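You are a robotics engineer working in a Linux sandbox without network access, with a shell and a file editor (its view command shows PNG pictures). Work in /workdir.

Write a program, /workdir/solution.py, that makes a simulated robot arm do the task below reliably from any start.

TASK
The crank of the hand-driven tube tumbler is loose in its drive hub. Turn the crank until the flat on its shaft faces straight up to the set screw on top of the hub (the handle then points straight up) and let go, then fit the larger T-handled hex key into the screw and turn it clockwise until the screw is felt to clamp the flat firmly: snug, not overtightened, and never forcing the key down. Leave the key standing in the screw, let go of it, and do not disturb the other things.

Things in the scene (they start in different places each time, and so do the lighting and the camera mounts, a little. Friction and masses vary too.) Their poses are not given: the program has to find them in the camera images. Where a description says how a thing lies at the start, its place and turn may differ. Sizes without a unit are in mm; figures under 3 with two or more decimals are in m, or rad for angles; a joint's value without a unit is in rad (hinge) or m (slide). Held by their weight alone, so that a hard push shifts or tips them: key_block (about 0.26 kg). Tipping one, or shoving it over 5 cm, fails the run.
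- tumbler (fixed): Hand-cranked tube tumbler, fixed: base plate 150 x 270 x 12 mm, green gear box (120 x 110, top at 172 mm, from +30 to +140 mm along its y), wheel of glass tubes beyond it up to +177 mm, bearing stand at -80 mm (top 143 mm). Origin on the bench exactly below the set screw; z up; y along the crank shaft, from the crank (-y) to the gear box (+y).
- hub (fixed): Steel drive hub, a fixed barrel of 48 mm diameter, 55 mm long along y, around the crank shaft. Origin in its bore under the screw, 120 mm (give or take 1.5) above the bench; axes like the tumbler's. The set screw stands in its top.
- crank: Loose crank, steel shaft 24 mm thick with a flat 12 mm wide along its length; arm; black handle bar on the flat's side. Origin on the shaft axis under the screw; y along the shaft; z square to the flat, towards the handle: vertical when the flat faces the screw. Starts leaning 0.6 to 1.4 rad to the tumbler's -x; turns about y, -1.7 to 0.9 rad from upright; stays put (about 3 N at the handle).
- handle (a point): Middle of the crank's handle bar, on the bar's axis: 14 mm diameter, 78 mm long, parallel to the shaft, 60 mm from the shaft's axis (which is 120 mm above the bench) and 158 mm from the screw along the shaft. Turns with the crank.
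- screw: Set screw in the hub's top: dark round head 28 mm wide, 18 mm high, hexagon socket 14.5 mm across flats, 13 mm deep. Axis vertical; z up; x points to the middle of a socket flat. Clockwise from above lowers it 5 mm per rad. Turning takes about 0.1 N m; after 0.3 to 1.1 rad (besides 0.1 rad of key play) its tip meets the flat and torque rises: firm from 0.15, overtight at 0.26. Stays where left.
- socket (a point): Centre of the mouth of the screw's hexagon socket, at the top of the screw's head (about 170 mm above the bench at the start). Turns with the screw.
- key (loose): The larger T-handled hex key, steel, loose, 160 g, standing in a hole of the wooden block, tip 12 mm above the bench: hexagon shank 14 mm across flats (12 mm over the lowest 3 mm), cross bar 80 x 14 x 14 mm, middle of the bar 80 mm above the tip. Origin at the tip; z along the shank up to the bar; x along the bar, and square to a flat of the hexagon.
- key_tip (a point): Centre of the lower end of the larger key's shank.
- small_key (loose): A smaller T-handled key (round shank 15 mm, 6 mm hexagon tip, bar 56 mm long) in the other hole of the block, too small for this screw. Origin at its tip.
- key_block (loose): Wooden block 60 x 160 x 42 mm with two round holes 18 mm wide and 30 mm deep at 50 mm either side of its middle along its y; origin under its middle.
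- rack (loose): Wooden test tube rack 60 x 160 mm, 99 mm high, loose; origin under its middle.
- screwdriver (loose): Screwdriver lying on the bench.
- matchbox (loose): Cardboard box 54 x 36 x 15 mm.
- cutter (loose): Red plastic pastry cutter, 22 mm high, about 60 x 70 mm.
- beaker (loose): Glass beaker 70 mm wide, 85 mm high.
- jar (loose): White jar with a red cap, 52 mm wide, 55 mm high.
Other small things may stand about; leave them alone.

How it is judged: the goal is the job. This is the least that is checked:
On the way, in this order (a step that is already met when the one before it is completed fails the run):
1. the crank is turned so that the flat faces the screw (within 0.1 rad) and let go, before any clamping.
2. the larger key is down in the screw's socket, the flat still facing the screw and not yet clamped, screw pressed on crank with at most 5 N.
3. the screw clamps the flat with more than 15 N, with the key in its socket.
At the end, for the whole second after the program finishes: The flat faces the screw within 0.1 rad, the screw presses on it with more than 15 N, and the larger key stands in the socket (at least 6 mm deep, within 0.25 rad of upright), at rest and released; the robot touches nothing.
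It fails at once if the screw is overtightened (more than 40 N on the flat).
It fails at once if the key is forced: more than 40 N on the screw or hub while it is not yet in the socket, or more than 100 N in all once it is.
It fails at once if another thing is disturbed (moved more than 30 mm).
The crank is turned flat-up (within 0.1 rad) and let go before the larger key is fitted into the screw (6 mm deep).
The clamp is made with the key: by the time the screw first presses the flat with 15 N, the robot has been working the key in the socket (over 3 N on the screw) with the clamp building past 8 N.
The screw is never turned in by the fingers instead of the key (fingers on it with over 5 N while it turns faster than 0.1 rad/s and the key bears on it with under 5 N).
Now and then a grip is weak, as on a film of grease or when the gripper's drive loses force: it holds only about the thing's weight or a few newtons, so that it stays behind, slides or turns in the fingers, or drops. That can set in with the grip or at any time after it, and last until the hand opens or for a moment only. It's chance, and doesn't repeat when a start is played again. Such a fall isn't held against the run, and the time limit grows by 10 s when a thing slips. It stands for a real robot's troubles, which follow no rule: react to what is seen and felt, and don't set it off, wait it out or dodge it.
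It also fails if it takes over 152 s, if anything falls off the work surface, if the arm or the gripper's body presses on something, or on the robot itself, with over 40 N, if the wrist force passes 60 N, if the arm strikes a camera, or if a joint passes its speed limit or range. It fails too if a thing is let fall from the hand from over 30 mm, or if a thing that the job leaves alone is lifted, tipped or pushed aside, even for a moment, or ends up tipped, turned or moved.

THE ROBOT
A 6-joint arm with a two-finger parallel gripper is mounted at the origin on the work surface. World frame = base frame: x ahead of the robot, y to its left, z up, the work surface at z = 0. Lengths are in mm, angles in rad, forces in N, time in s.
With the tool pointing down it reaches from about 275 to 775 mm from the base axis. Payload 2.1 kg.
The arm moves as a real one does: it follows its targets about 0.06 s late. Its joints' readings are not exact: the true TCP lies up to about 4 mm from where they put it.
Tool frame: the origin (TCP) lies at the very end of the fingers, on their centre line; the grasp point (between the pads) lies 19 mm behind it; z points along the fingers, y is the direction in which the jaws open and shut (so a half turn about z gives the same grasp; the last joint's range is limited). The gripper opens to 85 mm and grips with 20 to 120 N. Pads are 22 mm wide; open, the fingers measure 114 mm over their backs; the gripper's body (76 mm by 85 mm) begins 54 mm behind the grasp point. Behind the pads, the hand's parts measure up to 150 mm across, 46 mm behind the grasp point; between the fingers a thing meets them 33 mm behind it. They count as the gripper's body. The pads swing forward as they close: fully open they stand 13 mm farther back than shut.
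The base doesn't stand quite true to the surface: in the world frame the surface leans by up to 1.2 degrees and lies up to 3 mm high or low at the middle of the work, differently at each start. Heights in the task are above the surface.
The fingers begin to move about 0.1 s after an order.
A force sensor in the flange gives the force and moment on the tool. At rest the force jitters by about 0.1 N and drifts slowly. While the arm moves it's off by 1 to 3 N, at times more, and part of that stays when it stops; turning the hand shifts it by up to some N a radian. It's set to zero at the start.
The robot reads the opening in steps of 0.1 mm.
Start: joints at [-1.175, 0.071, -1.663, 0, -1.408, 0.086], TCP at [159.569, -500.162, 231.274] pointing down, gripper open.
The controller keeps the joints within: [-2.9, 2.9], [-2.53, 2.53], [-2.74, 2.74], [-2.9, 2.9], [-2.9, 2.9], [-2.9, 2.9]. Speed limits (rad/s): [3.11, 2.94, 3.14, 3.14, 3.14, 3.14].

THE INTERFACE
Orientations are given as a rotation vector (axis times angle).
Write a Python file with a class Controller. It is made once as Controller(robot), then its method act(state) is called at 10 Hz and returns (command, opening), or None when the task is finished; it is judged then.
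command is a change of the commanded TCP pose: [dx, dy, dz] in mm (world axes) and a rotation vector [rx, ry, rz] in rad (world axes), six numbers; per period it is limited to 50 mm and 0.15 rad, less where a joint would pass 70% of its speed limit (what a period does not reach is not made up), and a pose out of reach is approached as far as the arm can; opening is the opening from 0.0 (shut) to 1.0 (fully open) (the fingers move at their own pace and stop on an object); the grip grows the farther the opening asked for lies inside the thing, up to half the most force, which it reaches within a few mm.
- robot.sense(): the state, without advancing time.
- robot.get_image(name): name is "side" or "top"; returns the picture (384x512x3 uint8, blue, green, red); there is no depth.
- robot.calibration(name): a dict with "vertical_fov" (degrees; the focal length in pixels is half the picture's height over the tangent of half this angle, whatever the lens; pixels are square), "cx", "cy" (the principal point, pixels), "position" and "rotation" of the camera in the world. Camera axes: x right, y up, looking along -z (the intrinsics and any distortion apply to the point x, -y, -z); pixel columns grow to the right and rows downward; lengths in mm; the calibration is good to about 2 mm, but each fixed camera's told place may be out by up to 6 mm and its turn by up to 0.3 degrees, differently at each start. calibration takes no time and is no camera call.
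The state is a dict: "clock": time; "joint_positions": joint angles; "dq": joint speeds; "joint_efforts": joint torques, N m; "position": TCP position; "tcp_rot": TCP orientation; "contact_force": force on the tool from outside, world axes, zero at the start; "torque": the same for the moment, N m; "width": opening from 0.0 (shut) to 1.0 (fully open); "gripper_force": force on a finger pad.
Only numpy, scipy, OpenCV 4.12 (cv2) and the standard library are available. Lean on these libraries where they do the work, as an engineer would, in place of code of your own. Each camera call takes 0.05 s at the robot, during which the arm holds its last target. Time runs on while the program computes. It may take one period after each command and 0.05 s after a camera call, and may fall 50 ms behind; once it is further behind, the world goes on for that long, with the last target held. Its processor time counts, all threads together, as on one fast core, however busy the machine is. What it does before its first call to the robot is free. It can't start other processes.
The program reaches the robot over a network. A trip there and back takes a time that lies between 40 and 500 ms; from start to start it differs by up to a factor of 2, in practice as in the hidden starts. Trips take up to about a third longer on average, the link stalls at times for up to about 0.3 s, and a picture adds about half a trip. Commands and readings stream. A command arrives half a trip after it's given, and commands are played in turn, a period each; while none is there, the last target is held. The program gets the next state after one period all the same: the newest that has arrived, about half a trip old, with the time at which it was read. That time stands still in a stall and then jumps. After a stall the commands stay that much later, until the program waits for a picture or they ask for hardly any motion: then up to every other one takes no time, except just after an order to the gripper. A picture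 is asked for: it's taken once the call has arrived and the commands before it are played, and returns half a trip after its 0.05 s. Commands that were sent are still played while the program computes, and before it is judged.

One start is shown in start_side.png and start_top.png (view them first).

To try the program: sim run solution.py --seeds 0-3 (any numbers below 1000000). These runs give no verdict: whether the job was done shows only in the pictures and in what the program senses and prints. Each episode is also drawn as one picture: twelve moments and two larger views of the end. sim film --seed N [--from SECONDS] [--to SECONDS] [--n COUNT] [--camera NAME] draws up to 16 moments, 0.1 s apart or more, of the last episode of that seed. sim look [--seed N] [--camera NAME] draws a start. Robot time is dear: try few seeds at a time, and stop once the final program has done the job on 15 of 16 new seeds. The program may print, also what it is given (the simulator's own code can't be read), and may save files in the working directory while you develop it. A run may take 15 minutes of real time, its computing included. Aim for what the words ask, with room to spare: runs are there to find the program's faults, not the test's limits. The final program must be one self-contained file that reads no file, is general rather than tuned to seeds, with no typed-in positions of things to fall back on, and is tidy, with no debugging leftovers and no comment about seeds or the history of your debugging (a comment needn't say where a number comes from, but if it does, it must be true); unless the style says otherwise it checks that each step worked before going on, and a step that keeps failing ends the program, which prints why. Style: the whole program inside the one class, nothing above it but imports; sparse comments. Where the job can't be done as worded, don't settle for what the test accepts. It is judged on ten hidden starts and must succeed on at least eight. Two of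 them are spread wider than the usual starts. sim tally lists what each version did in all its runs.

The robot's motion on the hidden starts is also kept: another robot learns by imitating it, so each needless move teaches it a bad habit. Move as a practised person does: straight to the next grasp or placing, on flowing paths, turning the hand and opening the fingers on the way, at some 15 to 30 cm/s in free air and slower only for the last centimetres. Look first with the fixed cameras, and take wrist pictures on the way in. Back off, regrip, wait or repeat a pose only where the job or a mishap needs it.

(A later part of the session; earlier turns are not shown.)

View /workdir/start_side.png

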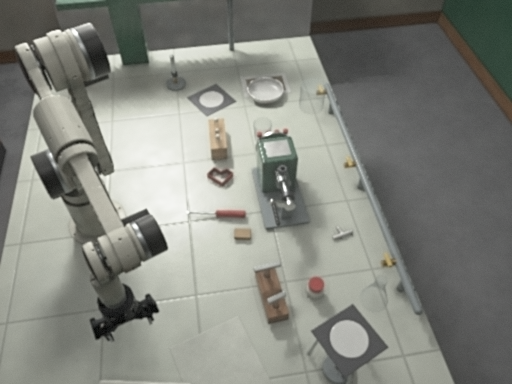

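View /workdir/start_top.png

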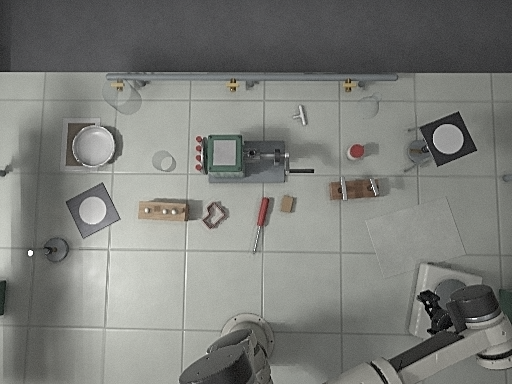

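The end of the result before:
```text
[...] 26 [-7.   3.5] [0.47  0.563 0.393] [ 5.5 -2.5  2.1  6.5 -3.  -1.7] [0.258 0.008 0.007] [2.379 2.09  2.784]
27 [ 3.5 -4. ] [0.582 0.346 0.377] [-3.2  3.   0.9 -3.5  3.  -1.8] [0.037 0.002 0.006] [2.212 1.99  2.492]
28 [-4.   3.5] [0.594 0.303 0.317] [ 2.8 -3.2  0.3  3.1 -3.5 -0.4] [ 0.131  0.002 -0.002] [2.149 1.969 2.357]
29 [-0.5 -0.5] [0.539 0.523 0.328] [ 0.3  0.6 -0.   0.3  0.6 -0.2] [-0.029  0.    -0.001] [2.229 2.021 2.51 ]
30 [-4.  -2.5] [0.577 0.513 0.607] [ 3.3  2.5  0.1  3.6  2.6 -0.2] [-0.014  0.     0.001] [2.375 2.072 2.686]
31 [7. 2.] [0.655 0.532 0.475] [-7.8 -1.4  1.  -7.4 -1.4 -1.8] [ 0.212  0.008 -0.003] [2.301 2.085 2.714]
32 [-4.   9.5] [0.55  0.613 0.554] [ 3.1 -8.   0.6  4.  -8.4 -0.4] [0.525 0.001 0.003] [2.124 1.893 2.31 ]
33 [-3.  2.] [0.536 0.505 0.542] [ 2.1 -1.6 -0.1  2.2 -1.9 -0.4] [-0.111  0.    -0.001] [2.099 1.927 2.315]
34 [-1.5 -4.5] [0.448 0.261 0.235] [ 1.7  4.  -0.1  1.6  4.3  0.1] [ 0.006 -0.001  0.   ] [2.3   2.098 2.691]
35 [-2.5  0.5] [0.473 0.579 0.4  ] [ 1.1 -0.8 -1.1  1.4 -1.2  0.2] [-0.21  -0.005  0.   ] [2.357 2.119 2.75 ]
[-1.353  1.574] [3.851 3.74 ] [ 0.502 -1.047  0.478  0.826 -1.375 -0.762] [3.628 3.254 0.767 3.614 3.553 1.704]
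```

```bash
cd /workdir; cat > exp1.py <<'E'

import pickle,time
class Controller(Vis):
    def __init__(self, robot):
        self.robot=robot; self.job=self.run(); self.log=[]; self.tag='';self.pics={}
    def act(self, s):
        self.s=s
        out=next(self.job,None)
        self.log.append(dict(s,cmd=self.p.copy(),yaw=self.yaw,gap=self.gap,tag=self.tag))
        if out is None:
            f='data/L%d.pkl'%(time.time()*1e6);pickle.dump((self.log,self.pics),open(f,'wb'));print(f)
        return out
    def step(self,p=None,yaw=None,gap=None):
        p=self.p if p is None else np.array(p,float)
        if yaw is not None:self.yaw=yaw
        if gap is not None:self.gap=gap
        R=Rotation.from_euler('xz',[np.pi,self.yaw])
        c=np.r_[p-self.p,(R*self.R.inv()).as_rotvec()];self.p=p;self.R=R
        return c,self.gap/85
    def move(self,pts,yaw=None,gap=None,v=200):
        from scipy.interpolate import BPoly
        pts=np.array([self.p,*pts]);y0=self.yaw;yaw=y0 if yaw is None else yaw
        n=int(max(np.linalg.norm(np.diff(pts,axis=0),axis=1).sum()/v,abs(yaw-y0)/.8)*10+4)
        b=BPoly(pts[:,None],[0,1])
        for t in np.arange(1,n+1)/n:
            u=t*t*(3-2*t);yield self.step(b(u),y0+(yaw-y0)*u,gap)
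    def wait(self,n):
        for _ in range(n):yield self.step()
    def F(self):return self.s['contact_force']-self.F0
    def tare(self):self.F0=np.mean([l['contact_force'] for l in self.log[-3:]],0)
    def run(self):
        self.p=self.s['position'].copy();self.R=Rotation.from_rotvec(self.s['tcp_rot']);x=self.R.apply([1,0,0]);self.yaw=np.arctan2(x[1],x[0]);self.gap=85
        lean=self.survey();M=self.rot(self.heading);ex=np.r_[M[:,0],0];up=np.array([0,0,1.])
        H=lambda a:self.place(self.screw_xy+M@[-60*np.sin(a),-165],120+60*np.cos(a))-17*up
        h=H(lean);self.tag='go'
        yield from self.move([h+120*up,h+80*up,h],self.heading-np.pi/2,40)
        yield from self.wait(12);self.tare();self.tag='close'
        for g in np.arange(30,11,-.7):
            f=self.F()@ex
            yield self.step(self.p+ex*np.clip(f*.02,-.4,.4),gap=g)
        for _ in range(15): yield self.step(self.p+ex*np.clip(self.F()@ex*.01,-.4,.4))
        off=self.p-h;print('lean',lean,'off',off);self.tag='crank'
        for a in np.linspace(lean,0,30):
            r=-ex*np.sin(a)+up*np.cos(a);off=off+r*(self.F()@r)*.005
            yield self.step(H(a)+off)
        yield from self.wait(8);self.gap=40;self.tag='rel';print(off)
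        yield from self.wait(5)
        k=self.place(self.key_xy,92)+ex*(off@ex)-12*up
        yield from self.move([self.p+130*up,np.r_[k[:2],320],k+50*up],self.key_yaw,40)
        top=self.look('top');print('lean after',self.find_lean(top,self.screw_xy,self.heading))
        self.pics['k']=[self.robot.get_image(n) for n in('top','side')]
        yield from self.move([k]);yield from self.wait(12);self.tag='kclose'
        for g in np.arange(30,4,-1):yield self.step(gap=g)
        yield from self.wait(12);self.tag='lift'
        yield from self.move([k+40*up],v=40);self.tag='carry'
        s=self.place(self.screw_xy,170)+ex*(off@ex)+(80-12)*up
        yield from self.move([np.r_[k[:2],330],np.r_[k[:2],330],s+70*up,s+9*up],.5)
        self.pics['s']=[self.robot.get_image(n) for n in('top','side')]
        self.tag='down';print(s)
        yield from self.wait(12);self.tare()
        while self.F()[2]<2 and self.p[2]>s[2]-15:yield self.step(self.p-.2*up)
        self.tag='hold';yield from self.wait(20)
        self.tag='slide'
        for d in([1,0,0],[-1,0,0],[0,1,0],[0,-1,0]):
            for _ in range(10):yield self.step(self.p+.15*np.array(d))
        yield from self.wait(8)
E
cat >> util.py <<'E'
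def L(i): return pickle.load(open(f'data/r{i}.pkl','rb'))
E
cat > go.sh <<'E'
sim run $1 --seeds $2 > g.log; awk '/^seed/{s=$2; sub(":","",s)} /data\/L/{print "mv",$1,"data/r" s ".pkl"}' g.log | sh; grep -v 'data/L\|printed:' g.log
E
cat vis.py exp1.py > dev.py; sh go.sh dev.py 0-1; python3 -c "import matplotlib"
```

```text
seed 0: ran (46.56 s, 0.26 s of it while the program computed)
  peaks (forces smoothed over 0.04 s; joint_speed as a share of its limit): {'wrist_N': 25.19, 'joint_speed': 0.26}
    lean 1.0200000000000018 off [-3.53605716  0.68562115  0.        ]
    [-3.78016621  0.73295249  0.8292785 ]
    lean after (np.float64(0.030000000000000804), np.float32(0.41475883))
    [714.49028939 -18.60786456 238.63240845]
seed 1: ran (50.75 s, 0.3 s of it while the program computed)
  peaks (forces smoothed over 0.04 s; joint_speed as a share of its limit): {'wrist_N': 38.94, 'joint_speed': 0.23}
    lean 0.9000000000000016 off [-0.63278473 -0.10650127  0.        ]
    [-0.96941828 -0.16315861  1.60441673]
    lean after (np.float64(0.020000000000000795), np.float32(0.57333803))
    [654.03168158   3.99301717 237.61583624]
seed 0 drawn, picture: /workdir/pics/film_38_0.png
seed 1 drawn, picture: /workdir/pics/film_38_1.png
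2 run
Traceback (most recent call last):
  File "<string>", line 1, in <module>
    import matplotlib
ModuleNotFoundError: No module named 'matplotlib'
```

```bash
cd /workdir; cat > pl.py <<'E'
import sys
from util import *
def plot(i,tags=None):
    log=[l for l in L(i)[0] if not tags or l['tag'] in tags]
    g=lambda k:np.array([l[k] for l in log])
    x=R.from_rotvec(g('tcp_rot')).apply([1,0,0]);p0=g('cmd')[0]
    P=[('xy cmd/meas',np.c_[(g('position')-p0)[:,:2],0*x[:,0],(g('cmd')-p0)[:,:2]]),('z',np.c_[g('position')[:,2],g('cmd')[:,2]]),('F',g('contact_force')),('Mxy',g('torque')[:,:2]),('Mz',g('torque')[:,2:]),('gap,cmd,gripF',np.c_[g('width')*85,g('gap'),g('gripper_force')]),('yaw',np.c_[np.unwrap(np.arctan2(x[:,1],x[:,0])),g('yaw')])]
    out=[];W=1400;H=170;xs=70+np.arange(len(log))*(W-80)/len(log)
    for n,a in P:
        im=np.full((H,W,3),255,'u1');lo,hi=a.min(),a.max()+1e-6;Y=lambda v:H-10-(v-lo)/(hi-lo)*(H-25)
        for v in np.linspace(lo,hi,5):cv2.line(im,(70,int(Y(v))),(W,int(Y(v))),(225,)*3);cv2.putText(im,'%.3f'%v,(0,int(Y(v))+4),0,.42,(0,0,0))
        for j in range(len(log)):
            if j%10==0:cv2.line(im,(int(xs[j]),0),(int(xs[j]),H),(225,)*3)
            if n=='z' and j%20==0:cv2.putText(im,'%.0f'%log[j]['clock'],(int(xs[j]),10),0,.4,(0,0,0))
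            if j==0 or log[j]['tag']!=log[j-1]['tag']:
                cv2.line(im,(int(xs[j]),0),(int(xs[j]),H),(120,)*3)
                if n=='F':cv2.putText(im,log[j]['tag'],(int(xs[j]),24),0,.45,(0,0,0))
        for c,col in zip(a.T,[(0,0,220),(0,160,0),(220,0,0),(160,160,255),(120,230,120)]):cv2.polylines(im,[np.c_[xs,Y(c)].astype('i4')],False,col,1,cv2.LINE_AA)
        cv2.putText(im,n,(W-130,12),0,.45,(0,0,0));out.append(im)
    return np.vstack(out)
if __name__=='__main__':cv2.imwrite(f'pics/p{sys.argv[1]}.png',plot(sys.argv[1],sys.argv[2:]))
E
python3 pl.py 0 close crank rel kclose lift; mv pics/p0.png pics/a.png; python3 pl.py 0 down hold slide;python3 pl.py 1 down hold slide
```

View /workdir/pics/film_38_0.png

View /workdir/pics/a.png

View /workdir/pics/p0.png

View /workdir/pics/p1.png

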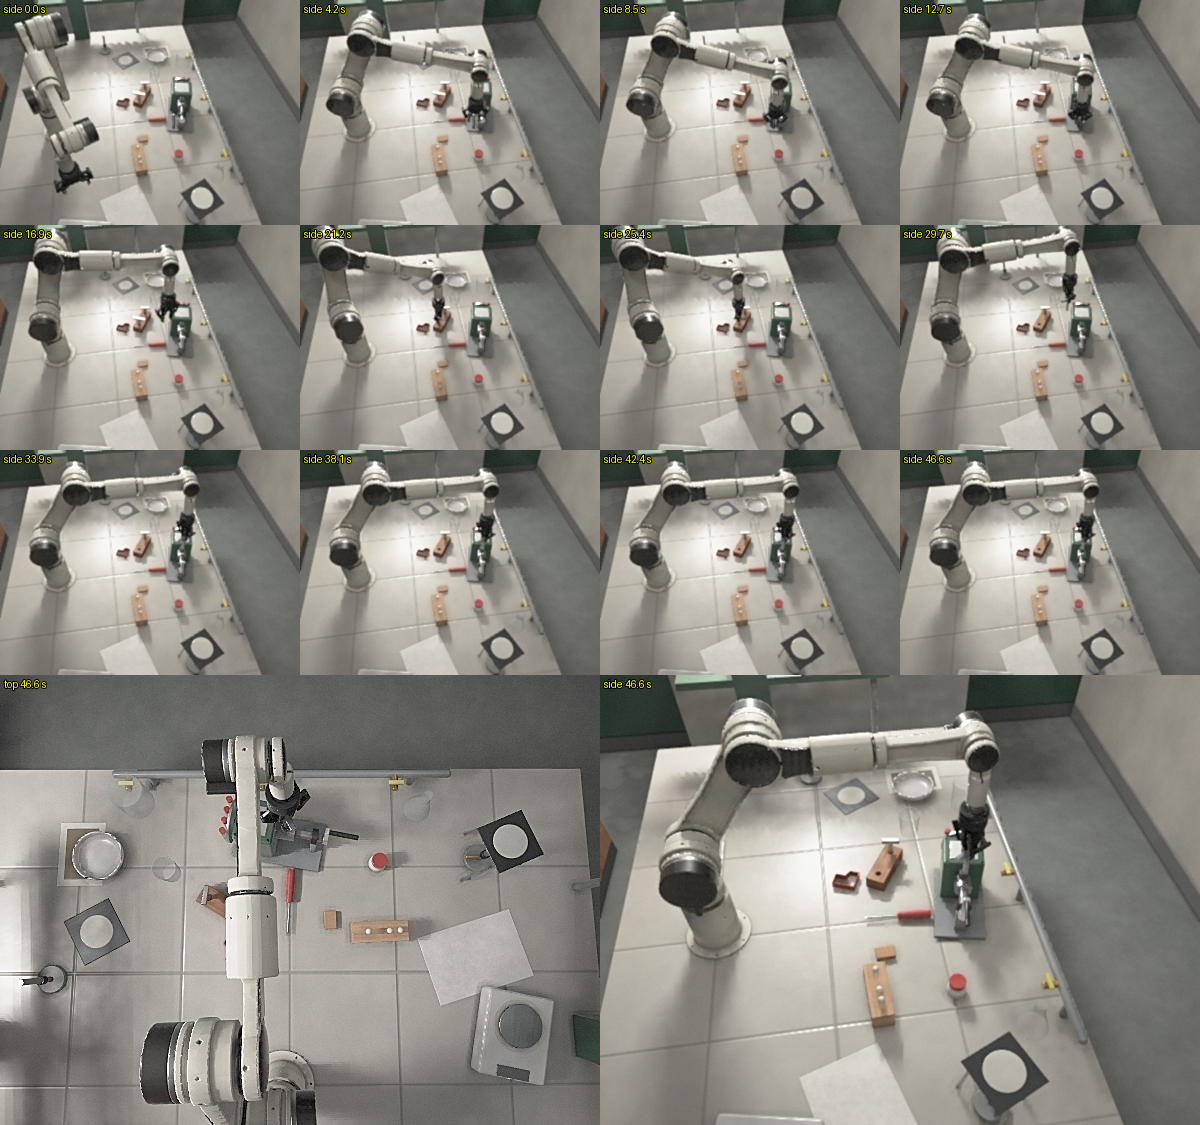

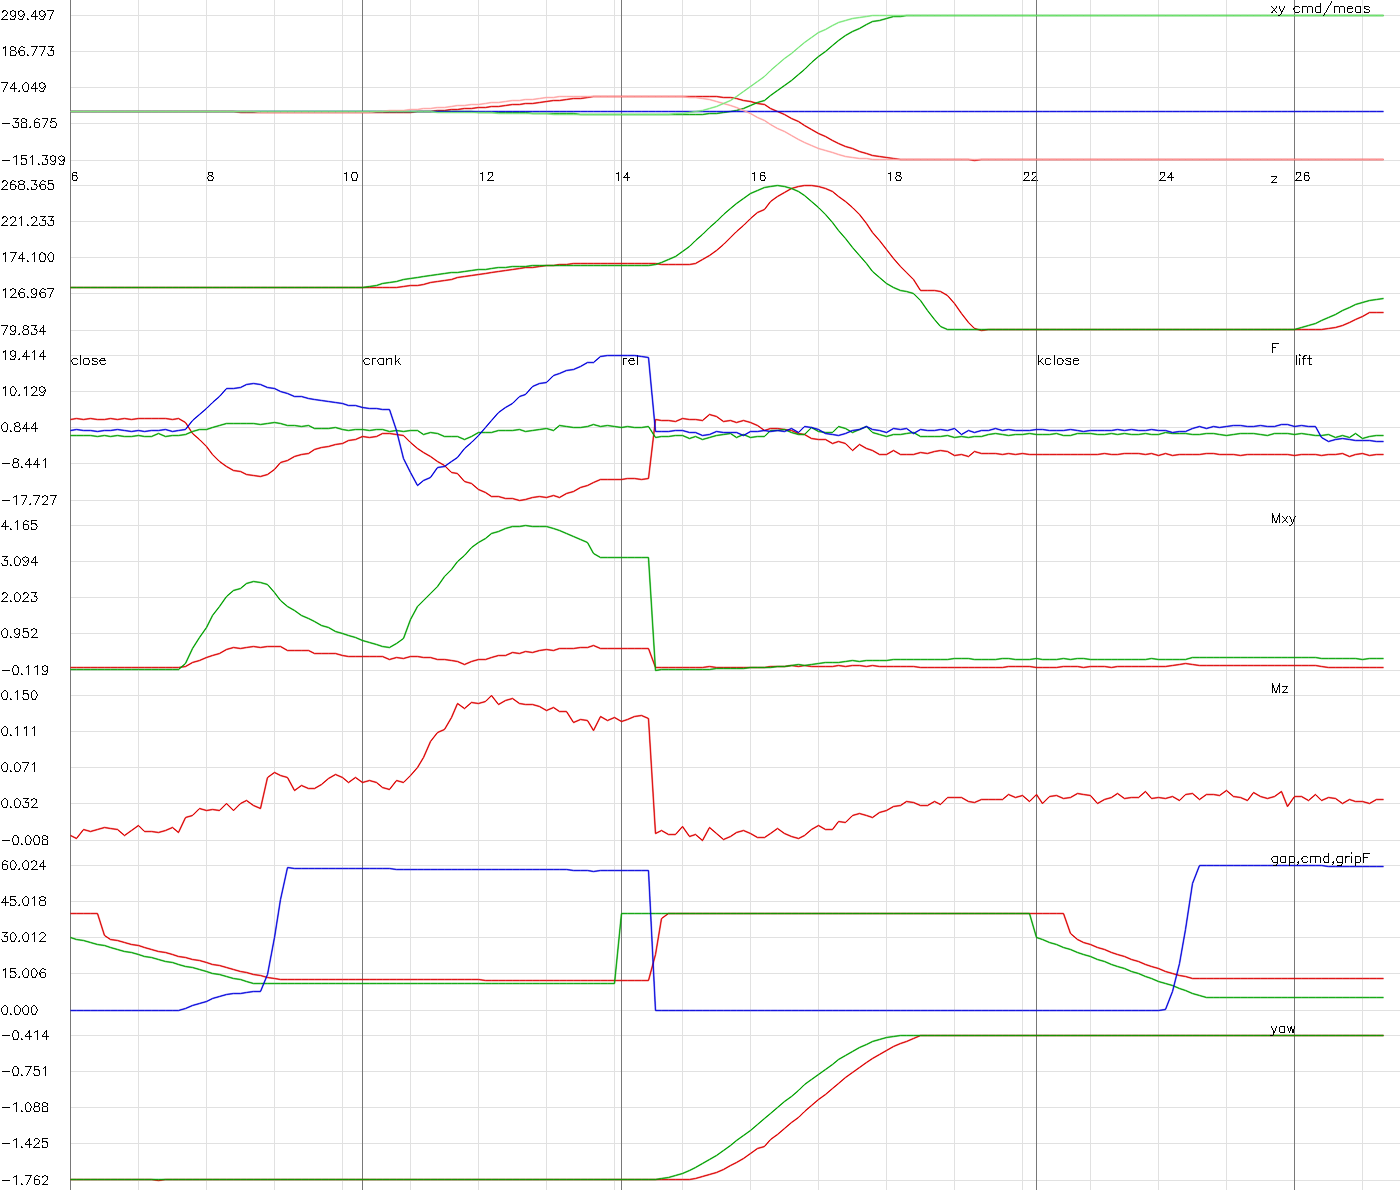

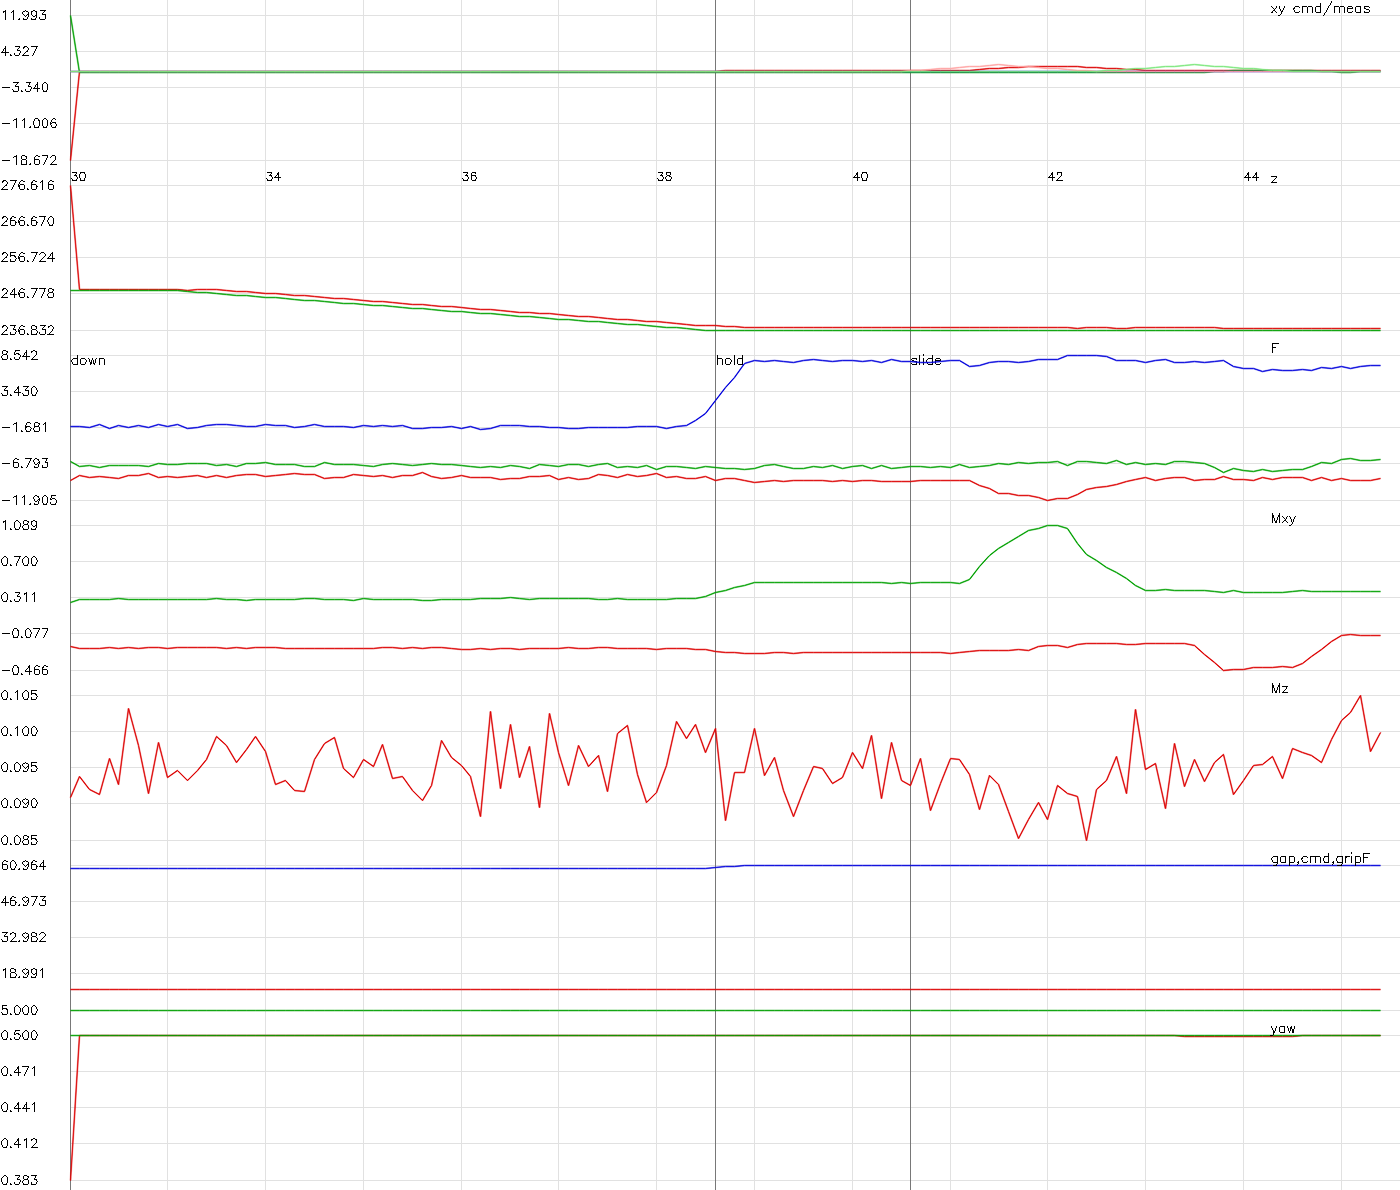

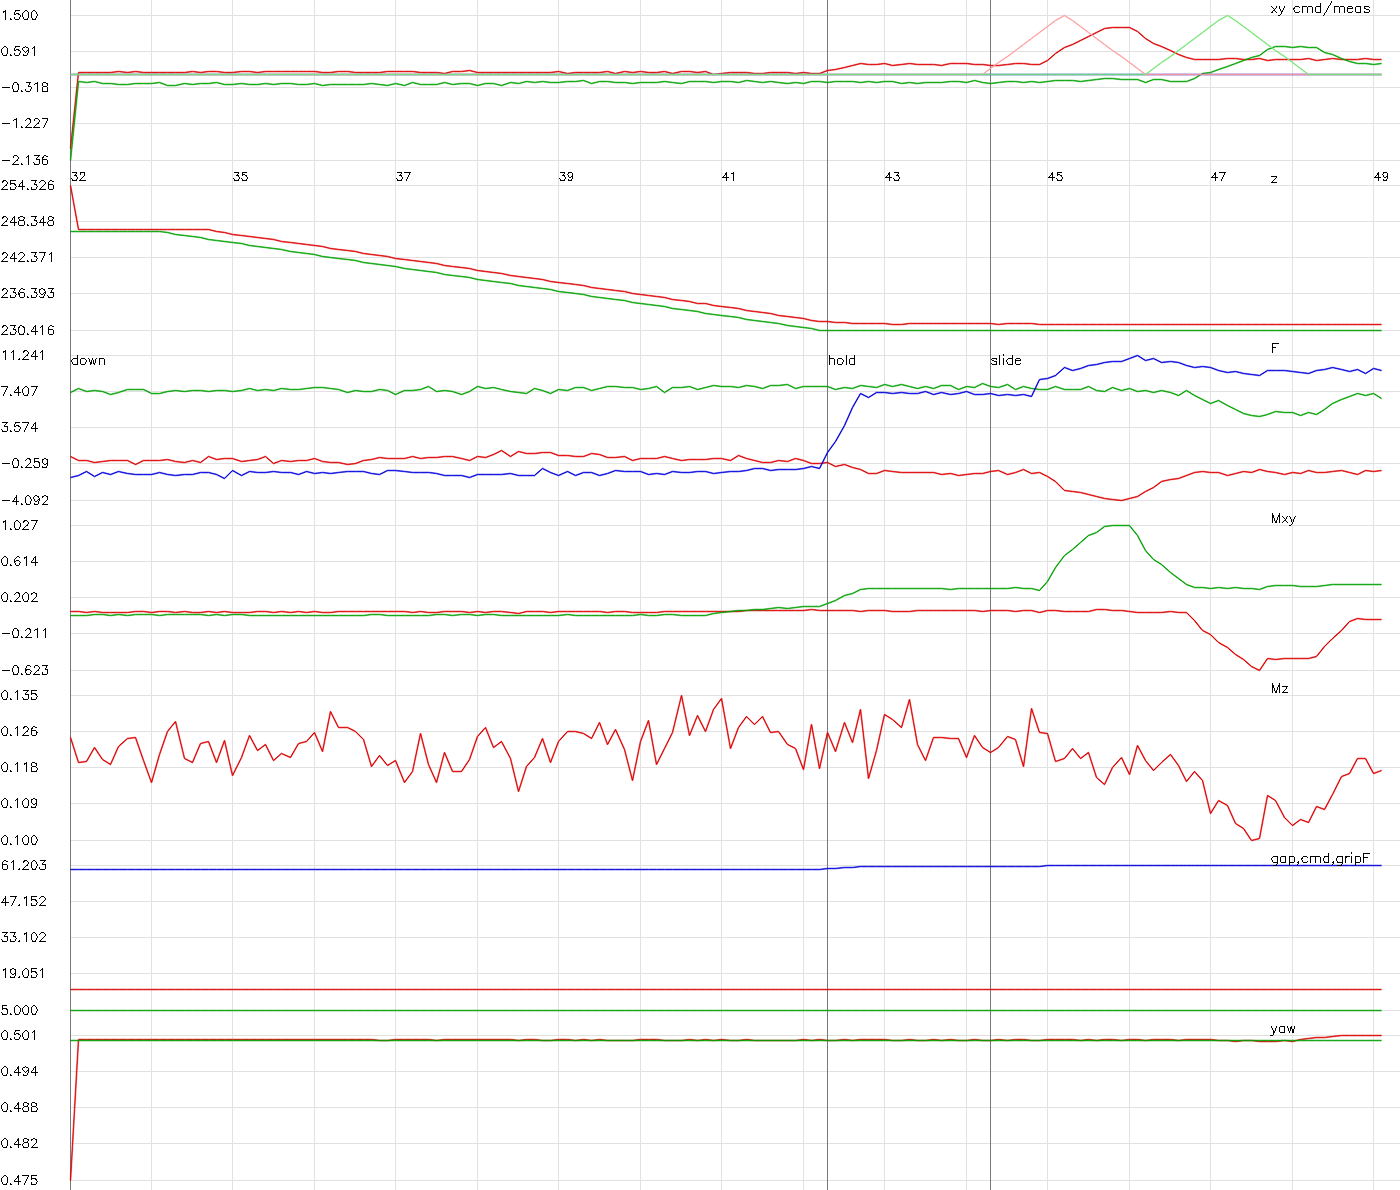

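```bash
cd /workdir; cat > t4.py <<'E'
from util import *
np.set_printoptions(precision=3,suppress=True,linewidth=170)
ims=[]
for i in(0,1):
    log,pics=L(i);c=load(i)['cal']
    for l in [l for l in log if l['tag'] in('go','rel','carry')][::4]:
        Rt=R.from_rotvec(l['tcp_rot']).inv()
        print(l['tag'],l['joint_positions'][[0,4,5]],'%.2f'%l['dq'][5],l['contact_force'],l['torque'],Rt.apply(l['contact_force'])[:2],Rt.apply(l['torque'])[:2])
    print([(round(l['width']*85,1),round(l['gripper_force'])) for l in log if l['tag']=='kclose'][18:30])
    for j,n in enumerate(('top','side')):ims.append(crop(pics['s'][j],proj(c[n],log[-1]['position']-[0,0,30]),90,80,9))
cv2.imwrite('pics/a.png',grid(ims,2))
E
python3 t4.py; python3 pl.py 1 close crank kclose lift
```

View /workdir/pics/a.png

View /workdir/pics/p1.png

```text
go [-1.176 -1.408  0.086] 0.00 [0. 0. 0.] [-0. -0.  0.] [0. 0.] [0. 0.]
go [-1.174 -1.408  0.09 ] 0.06 [-0.349 -0.206  0.029] [-0.018  0.021  0.001] [0.09  0.395] [-0.025  0.011]
go [-1.066 -1.41   0.215] 0.54 [ 0.833 -0.042 -0.678] [-0.006  0.033  0.003] [ 0.277 -0.786] [-0.033 -0.003]
go [-0.82  -1.416  0.5  ] 0.80 [ 0.114 -0.323 -0.738] [-0.016  0.014 -0.002] [ 0.34  -0.029] [-0.018  0.012]
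go [-0.561 -1.42   0.816] 0.73 [ 0.934  1.136 -1.632] [ 0.009 -0.008 -0.004] [-0.938 -1.132] [ 0.01  -0.007]
go [-0.367 -1.424  1.082] 0.53 [ 1.489 -0.153 -0.716] [-0.008 -0.043 -0.003] [ 0.332 -1.458] [0.041 0.013]
go [-0.261 -1.425  1.264] 0.36 [ 1.871 -1.164 -0.839] [-0.01  -0.045  0.   ] [ 1.248 -1.817] [0.044 0.012]
go [-0.214 -1.407  1.386] 0.25 [ 1.535 -0.164 -0.787] [-0.017 -0.066 -0.002] [ 0.119 -1.54 ] [0.067 0.015]
go [-0.198 -1.372  1.472] 0.17 [ 2.388 -1.723 -0.565] [-0.038 -0.078 -0.006] [ 1.477 -2.547] [0.082 0.03 ]
go [-0.195 -1.334  1.529] 0.11 [ 2.689 -2.005  0.51 ] [-0.047 -0.099 -0.006] [ 1.573 -2.962] [0.105 0.031]
go [-0.194 -1.308  1.561] 0.05 [ 2.115 -1.693 -0.375] [-0.052 -0.099 -0.004] [ 1.276 -2.39 ] [0.107 0.033]
go [-0.194 -1.302  1.568] -0.00 [ 3.097 -1.637 -0.222] [-0.045 -0.104  0.003] [ 1.017 -3.352] [0.111 0.024]
go [-0.194 -1.302  1.568] 0.00 [ 2.977 -1.355 -0.118] [-0.046 -0.106  0.002] [ 0.764 -3.181] [0.113 0.025]
rel [-0.194 -1.415  1.568] 0.00 [-12.17    1.088  19.22 ] [0.514 3.209 0.124] [ 1.278 12.206] [-3.248  0.106]
rel [-0.194 -1.408  1.568] -0.00 [ 2.985 -1.745 -0.238] [-0.057 -0.119 -0.001] [ 1.145 -3.262] [0.128 0.033]
rel [-0.194 -1.409  1.568] -0.03 [ 3.128 -1.31   0.063] [-0.058 -0.097  0.007] [ 0.692 -3.32 ] [0.107 0.039]
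rel [-0.193 -1.432  1.522] -0.20 [ 4.05  -1.594 -0.829] [-0.027 -0.115  0.006] [ 0.995 -4.238] [0.117 0.01 ]
rel [-0.178 -1.473  1.418] -0.29 [ 2.124 -1.645 -0.355] [-0.033 -0.067  0.001] [ 1.59  -2.165] [0.068 0.032]
rel [-0.141 -1.5    1.311] -0.30 [ 0.155 -1.546 -0.015] [-0.033 -0.046 -0.005] [1.554 0.03 ] [0.041 0.038]
rel [-0.047 -1.508  1.183] -0.25 [-0.    -0.376  0.533] [-0.001  0.016 -0.004] [0.354 0.126] [-0.015 -0.005]
rel [ 0.076 -1.488  1.093] -0.20 [-2.251 -0.16   0.379] [-0.001  0.065  0.008] [-1.047  1.999] [-0.056 -0.033]
rel [ 0.205 -1.437  1.016] -0.19 [-3.144  0.61  -0.735] [-0.012  0.12   0.012] [-2.608  1.86 ] [-0.095 -0.074]
rel [ 0.298 -1.356  0.929] -0.23 [-4.988 -0.401  0.451] [0.003 0.156 0.017] [-3.791  3.266] [-0.09  -0.128]
rel [ 0.339 -1.267  0.835] -0.22 [-6.016 -0.859  0.247] [-0.029  0.179  0.03 ] [-4.884  3.616] [-0.111 -0.143]
rel [ 0.347 -1.202  0.761] -0.00 [-5.812 -1.585 -0.033] [-0.056  0.193  0.03 ] [-4.684  3.789] [-0.128 -0.154]
rel [ 0.347 -1.166  0.761] 0.00 [-6.319 -1.828  0.509] [-0.052  0.212  0.039] [-5.05   4.214] [-0.133 -0.173]
rel [ 0.347 -1.099  0.761] -0.00 [-5.78  -1.359  0.132] [-0.042  0.205  0.036] [-4.745  3.57 ] [-0.121 -0.171]
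rel [ 0.347 -1.098  0.761] -0.00 [-5.76  -1.147  0.419] [-0.03   0.209  0.042] [-4.812  3.367] [-0.112 -0.179]
carry [ 0.347 -1.164  0.761] 0.00 [-6.154 -1.336 -1.756] [-0.028  0.199  0.035] [-5.1  3.7] [-0.106 -0.171]
carry [ 0.347 -1.178  0.761] -0.00 [-6.031 -0.617 -1.846] [-0.033  0.199  0.043] [-5.275  2.991] [-0.11  -0.169]
carry [ 0.347 -1.215  0.743] -0.13 [-5.837 -1.183 -2.461] [-0.041  0.217  0.04 ] [-4.93   3.337] [-0.122 -0.184]
carry [ 0.346 -1.347  0.652] -0.30 [-7.053 -1.875 -1.433] [-0.047  0.221  0.046] [-6.161  3.917] [-0.111 -0.197]
carry [ 0.323 -1.479  0.492] -0.49 [-7.911 -2.867 -1.94 ] [-0.077  0.275  0.058] [-7.325  4.161] [-0.122 -0.258]
carry [ 0.252 -1.554  0.252] -0.65 [-8.229 -4.292 -1.479] [-0.096  0.283  0.062] [-8.236  4.294] [-0.096 -0.283]
carry [ 0.15  -1.586 -0.028] -0.65 [-9.381 -3.909 -3.326] [-0.164  0.289  0.077] [-9.938  2.189] [-0.11  -0.313]
carry [ 0.073 -1.603 -0.261] -0.48 [-8.66  -5.463 -3.354] [-0.196  0.282  0.084] [-9.979  2.323] [-0.092 -0.331]
[(17.0, 0), (16.0, 0), (15.2, 8), (14.4, 19), (13.8, 33), (13.1, 52), (12.9, 60), (12.9, 60), (12.9, 60), (12.9, 60), (12.9, 60), (12.9, 60)]
go [-1.176 -1.408  0.087] 0.00 [0. 0. 0.] [0.005 0.003 0.002] [0. 0.] [-0.002 -0.005]
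go [-1.175 -1.408  0.087] 0.04 [-0.507 -0.181 -0.023] [-0.019  0.025  0.003] [0.019 0.538] [-0.03   0.011]
go [-1.091 -1.409  0.175] 0.43 [ 0.024  0.01  -0.589] [-0.012  0.027  0.003] [-0.003 -0.026] [-0.029  0.003]
go [-0.864 -1.418  0.412] 0.70 [ 0.532  0.167 -0.486] [-0.017  0.003 -0.   ] [-0.007 -0.557] [-0.007  0.016]
go [-0.592 -1.424  0.698] 0.66 [-1.053  0.584  0.354] [-0.003 -0.003 -0.008] [-0.851  0.85 ] [0.002 0.004]
go [-0.386 -1.43   0.924] 0.45 [ 0.374  0.599 -0.529] [ 0.003 -0.006 -0.003] [-0.482 -0.515] [ 0.006 -0.002]
go [-0.265 -1.432  1.067] 0.26 [-0.83  -0.397 -0.885] [ 0.016 -0.011 -0.008] [0.19 0.9 ] [ 0.015 -0.013]
go [-0.212 -1.418  1.144] 0.13 [-0.184  0.261 -0.543] [ 0.016 -0.009 -0.002] [-0.294  0.124] [ 0.012 -0.013]
go [-0.192 -1.385  1.184] 0.07 [-0.248  0.215  0.441] [-0.001 -0.007 -0.003] [-0.258  0.201] [0.006 0.002]
go [-0.187 -1.347  1.204] 0.04 [-0.231 -0.153  0.323] [-0.007  0.001 -0.005] [0.109 0.255] [-0.003  0.007]
go [-0.187 -1.318  1.215] 0.02 [-0.836 -0.211  0.226] [-0.003  0.002 -0.008] [0.067 0.86 ] [-0.003  0.002]
go [-0.187 -1.31   1.218] -0.00 [-0.704 -0.388  0.466] [-0.011  0.004 -0.013] [0.266 0.758] [-0.006  0.01 ]
go [-0.187 -1.31   1.218] 0.00 [-0.625 -0.306  0.521] [-0.006  0.005 -0.01 ] [0.199 0.667] [-0.006  0.006]
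rel [-0.163 -1.407  1.24 ] 0.00 [-16.472   4.082  24.155] [0.713 3.557 0.359] [-6.742 15.602] [-3.387 -1.296]
rel [-0.163 -1.407  1.24 ] 0.04 [-10.602   3.885  10.88 ] [0.707 1.887 0.186] [-5.586  9.823] [-1.743 -1.012]
rel [-0.163 -1.4    1.241] -0.00 [-0.444 -0.586 -0.129] [ 0.003  0.006 -0.004] [0.504 0.535] [-0.006 -0.004]
rel [-0.164 -1.417  1.212] -0.14 [-0.502  0.066 -1.336] [ 0.014  0.    -0.007] [-0.162  0.478] [ 0.003 -0.014]
rel [-0.174 -1.456  1.118] -0.30 [-0.136  0.198 -0.467] [ 0.005 -0.018 -0.008] [-0.229  0.077] [ 0.018 -0.   ]
rel [-0.205 -1.486  0.965] -0.46 [ 0.543  0.582 -0.511] [ 0.005 -0.016  0.014] [-0.325 -0.727] [0.017 0.002]
rel [-0.273 -1.496  0.746] -0.60 [0.525 0.838 1.411] [ 0.003 -0.01   0.015] [-0.435 -0.888] [0.01  0.003]
rel [-0.383 -1.486  0.468] -0.71 [ 1.53   0.643 -1.123] [ 0.01  -0.004  0.037] [ 0.524 -1.574] [ 0.01  -0.005]
rel [-0.512 -1.452  0.175] -0.70 [2.227 2.388 0.053] [ 0.009 -0.     0.051] [ 0.208 -3.259] [ 0.007 -0.005]
rel [-0.625 -1.385 -0.086] -0.56 [2.712 3.207 1.34 ] [ 0.001 -0.004  0.061] [ 0.688 -4.144] [0.003 0.003]
rel [-0.687 -1.298 -0.269] -0.34 [ 1.727  4.336 -0.043] [ 0.018 -0.009  0.071] [-0.182 -4.664] [0.021 0.001]
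rel [-0.705 -1.198 -0.387] 0.00 [2.351 4.053 0.136] [ 0.016 -0.004  0.077] [ 0.966 -4.585] [ 0.016 -0.001]
rel [-0.705 -1.192 -0.387] 0.00 [2.339 4.126 0.364] [ 0.02  -0.009  0.08 ] [ 0.932 -4.65 ] [0.022 0.003]
rel [-0.705 -1.104 -0.387] -0.00 [ 1.966  3.322 -0.126] [ 0.013 -0.024  0.083] [ 0.828 -3.77 ] [0.02  0.019]
rel [-0.705 -1.09  -0.387] 0.00 [ 1.589  4.182 -0.001] [ 0.019 -0.006  0.068] [ 0.201 -4.469] [ 0.019 -0.001]
rel [-0.705 -1.09  -0.387] -0.00 [1.786 4.333 0.162] [ 0.016 -0.006  0.071] [ 0.34  -4.675] [0.017 0.001]
carry [-0.705 -1.174 -0.387] -0.00 [ 2.119  4.586 -1.552] [0.026 0.002 0.089] [ 0.576 -5.019] [ 0.024 -0.01 ]
carry [-0.705 -1.2   -0.398] -0.07 [ 2.133  3.568 -2.455] [0.022 0.002 0.073] [ 0.953 -4.045] [ 0.02  -0.009]
carry [-0.705 -1.29  -0.444] -0.15 [ 2.671  4.632 -0.701] [0.026 0.003 0.083] [ 1.384 -5.164] [ 0.024 -0.009]
carry [-0.688 -1.407 -0.509] -0.14 [ 1.002  4.579 -1.664] [0.014 0.023 0.083] [ 0.169 -4.684] [ 0.01  -0.025]
carry [-0.626 -1.498 -0.547] -0.03 [ 2.615  4.881 -2.219] [0.012 0.016 0.096] [ 2.22  -5.073] [ 0.011 -0.017]
carry [-0.483 -1.549 -0.522] 0.14 [ 1.383  6.036 -1.937] [0.009 0.026 0.096] [ 1.615 -5.979] [ 0.01  -0.026]
carry [-0.284 -1.557 -0.443] 0.21 [ 2.064  6.297 -1.131] [0.031 0.009 0.102] [ 3.036 -5.89 ] [ 0.032 -0.004]
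carry [-0.103 -1.547 -0.376] 0.11 [-1.454  6.746 -2.037] [ 0.035 -0.008  0.115] [ 0.413 -6.888] [0.031 0.017]
carry [ 0.015 -1.538 -0.358] -0.02 [ 0.795  7.132 -1.446] [ 0.04  -0.017  0.111] [ 3.335 -6.354] [0.031 0.03 ]
carry [ 0.065 -1.525 -0.384] -0.09 [ 0.613  7.489 -1.867] [ 0.051 -0.019  0.127] [ 3.803 -6.48 ] [0.038 0.04 ]
[(17.3, 0), (16.6, 0), (15.4, 5), (14.5, 17), (13.8, 30), (13.1, 49), (12.9, 60), (12.9, 60), (12.9, 60), (12.9, 60), (12.9, 60), (12.9, 60)]
```

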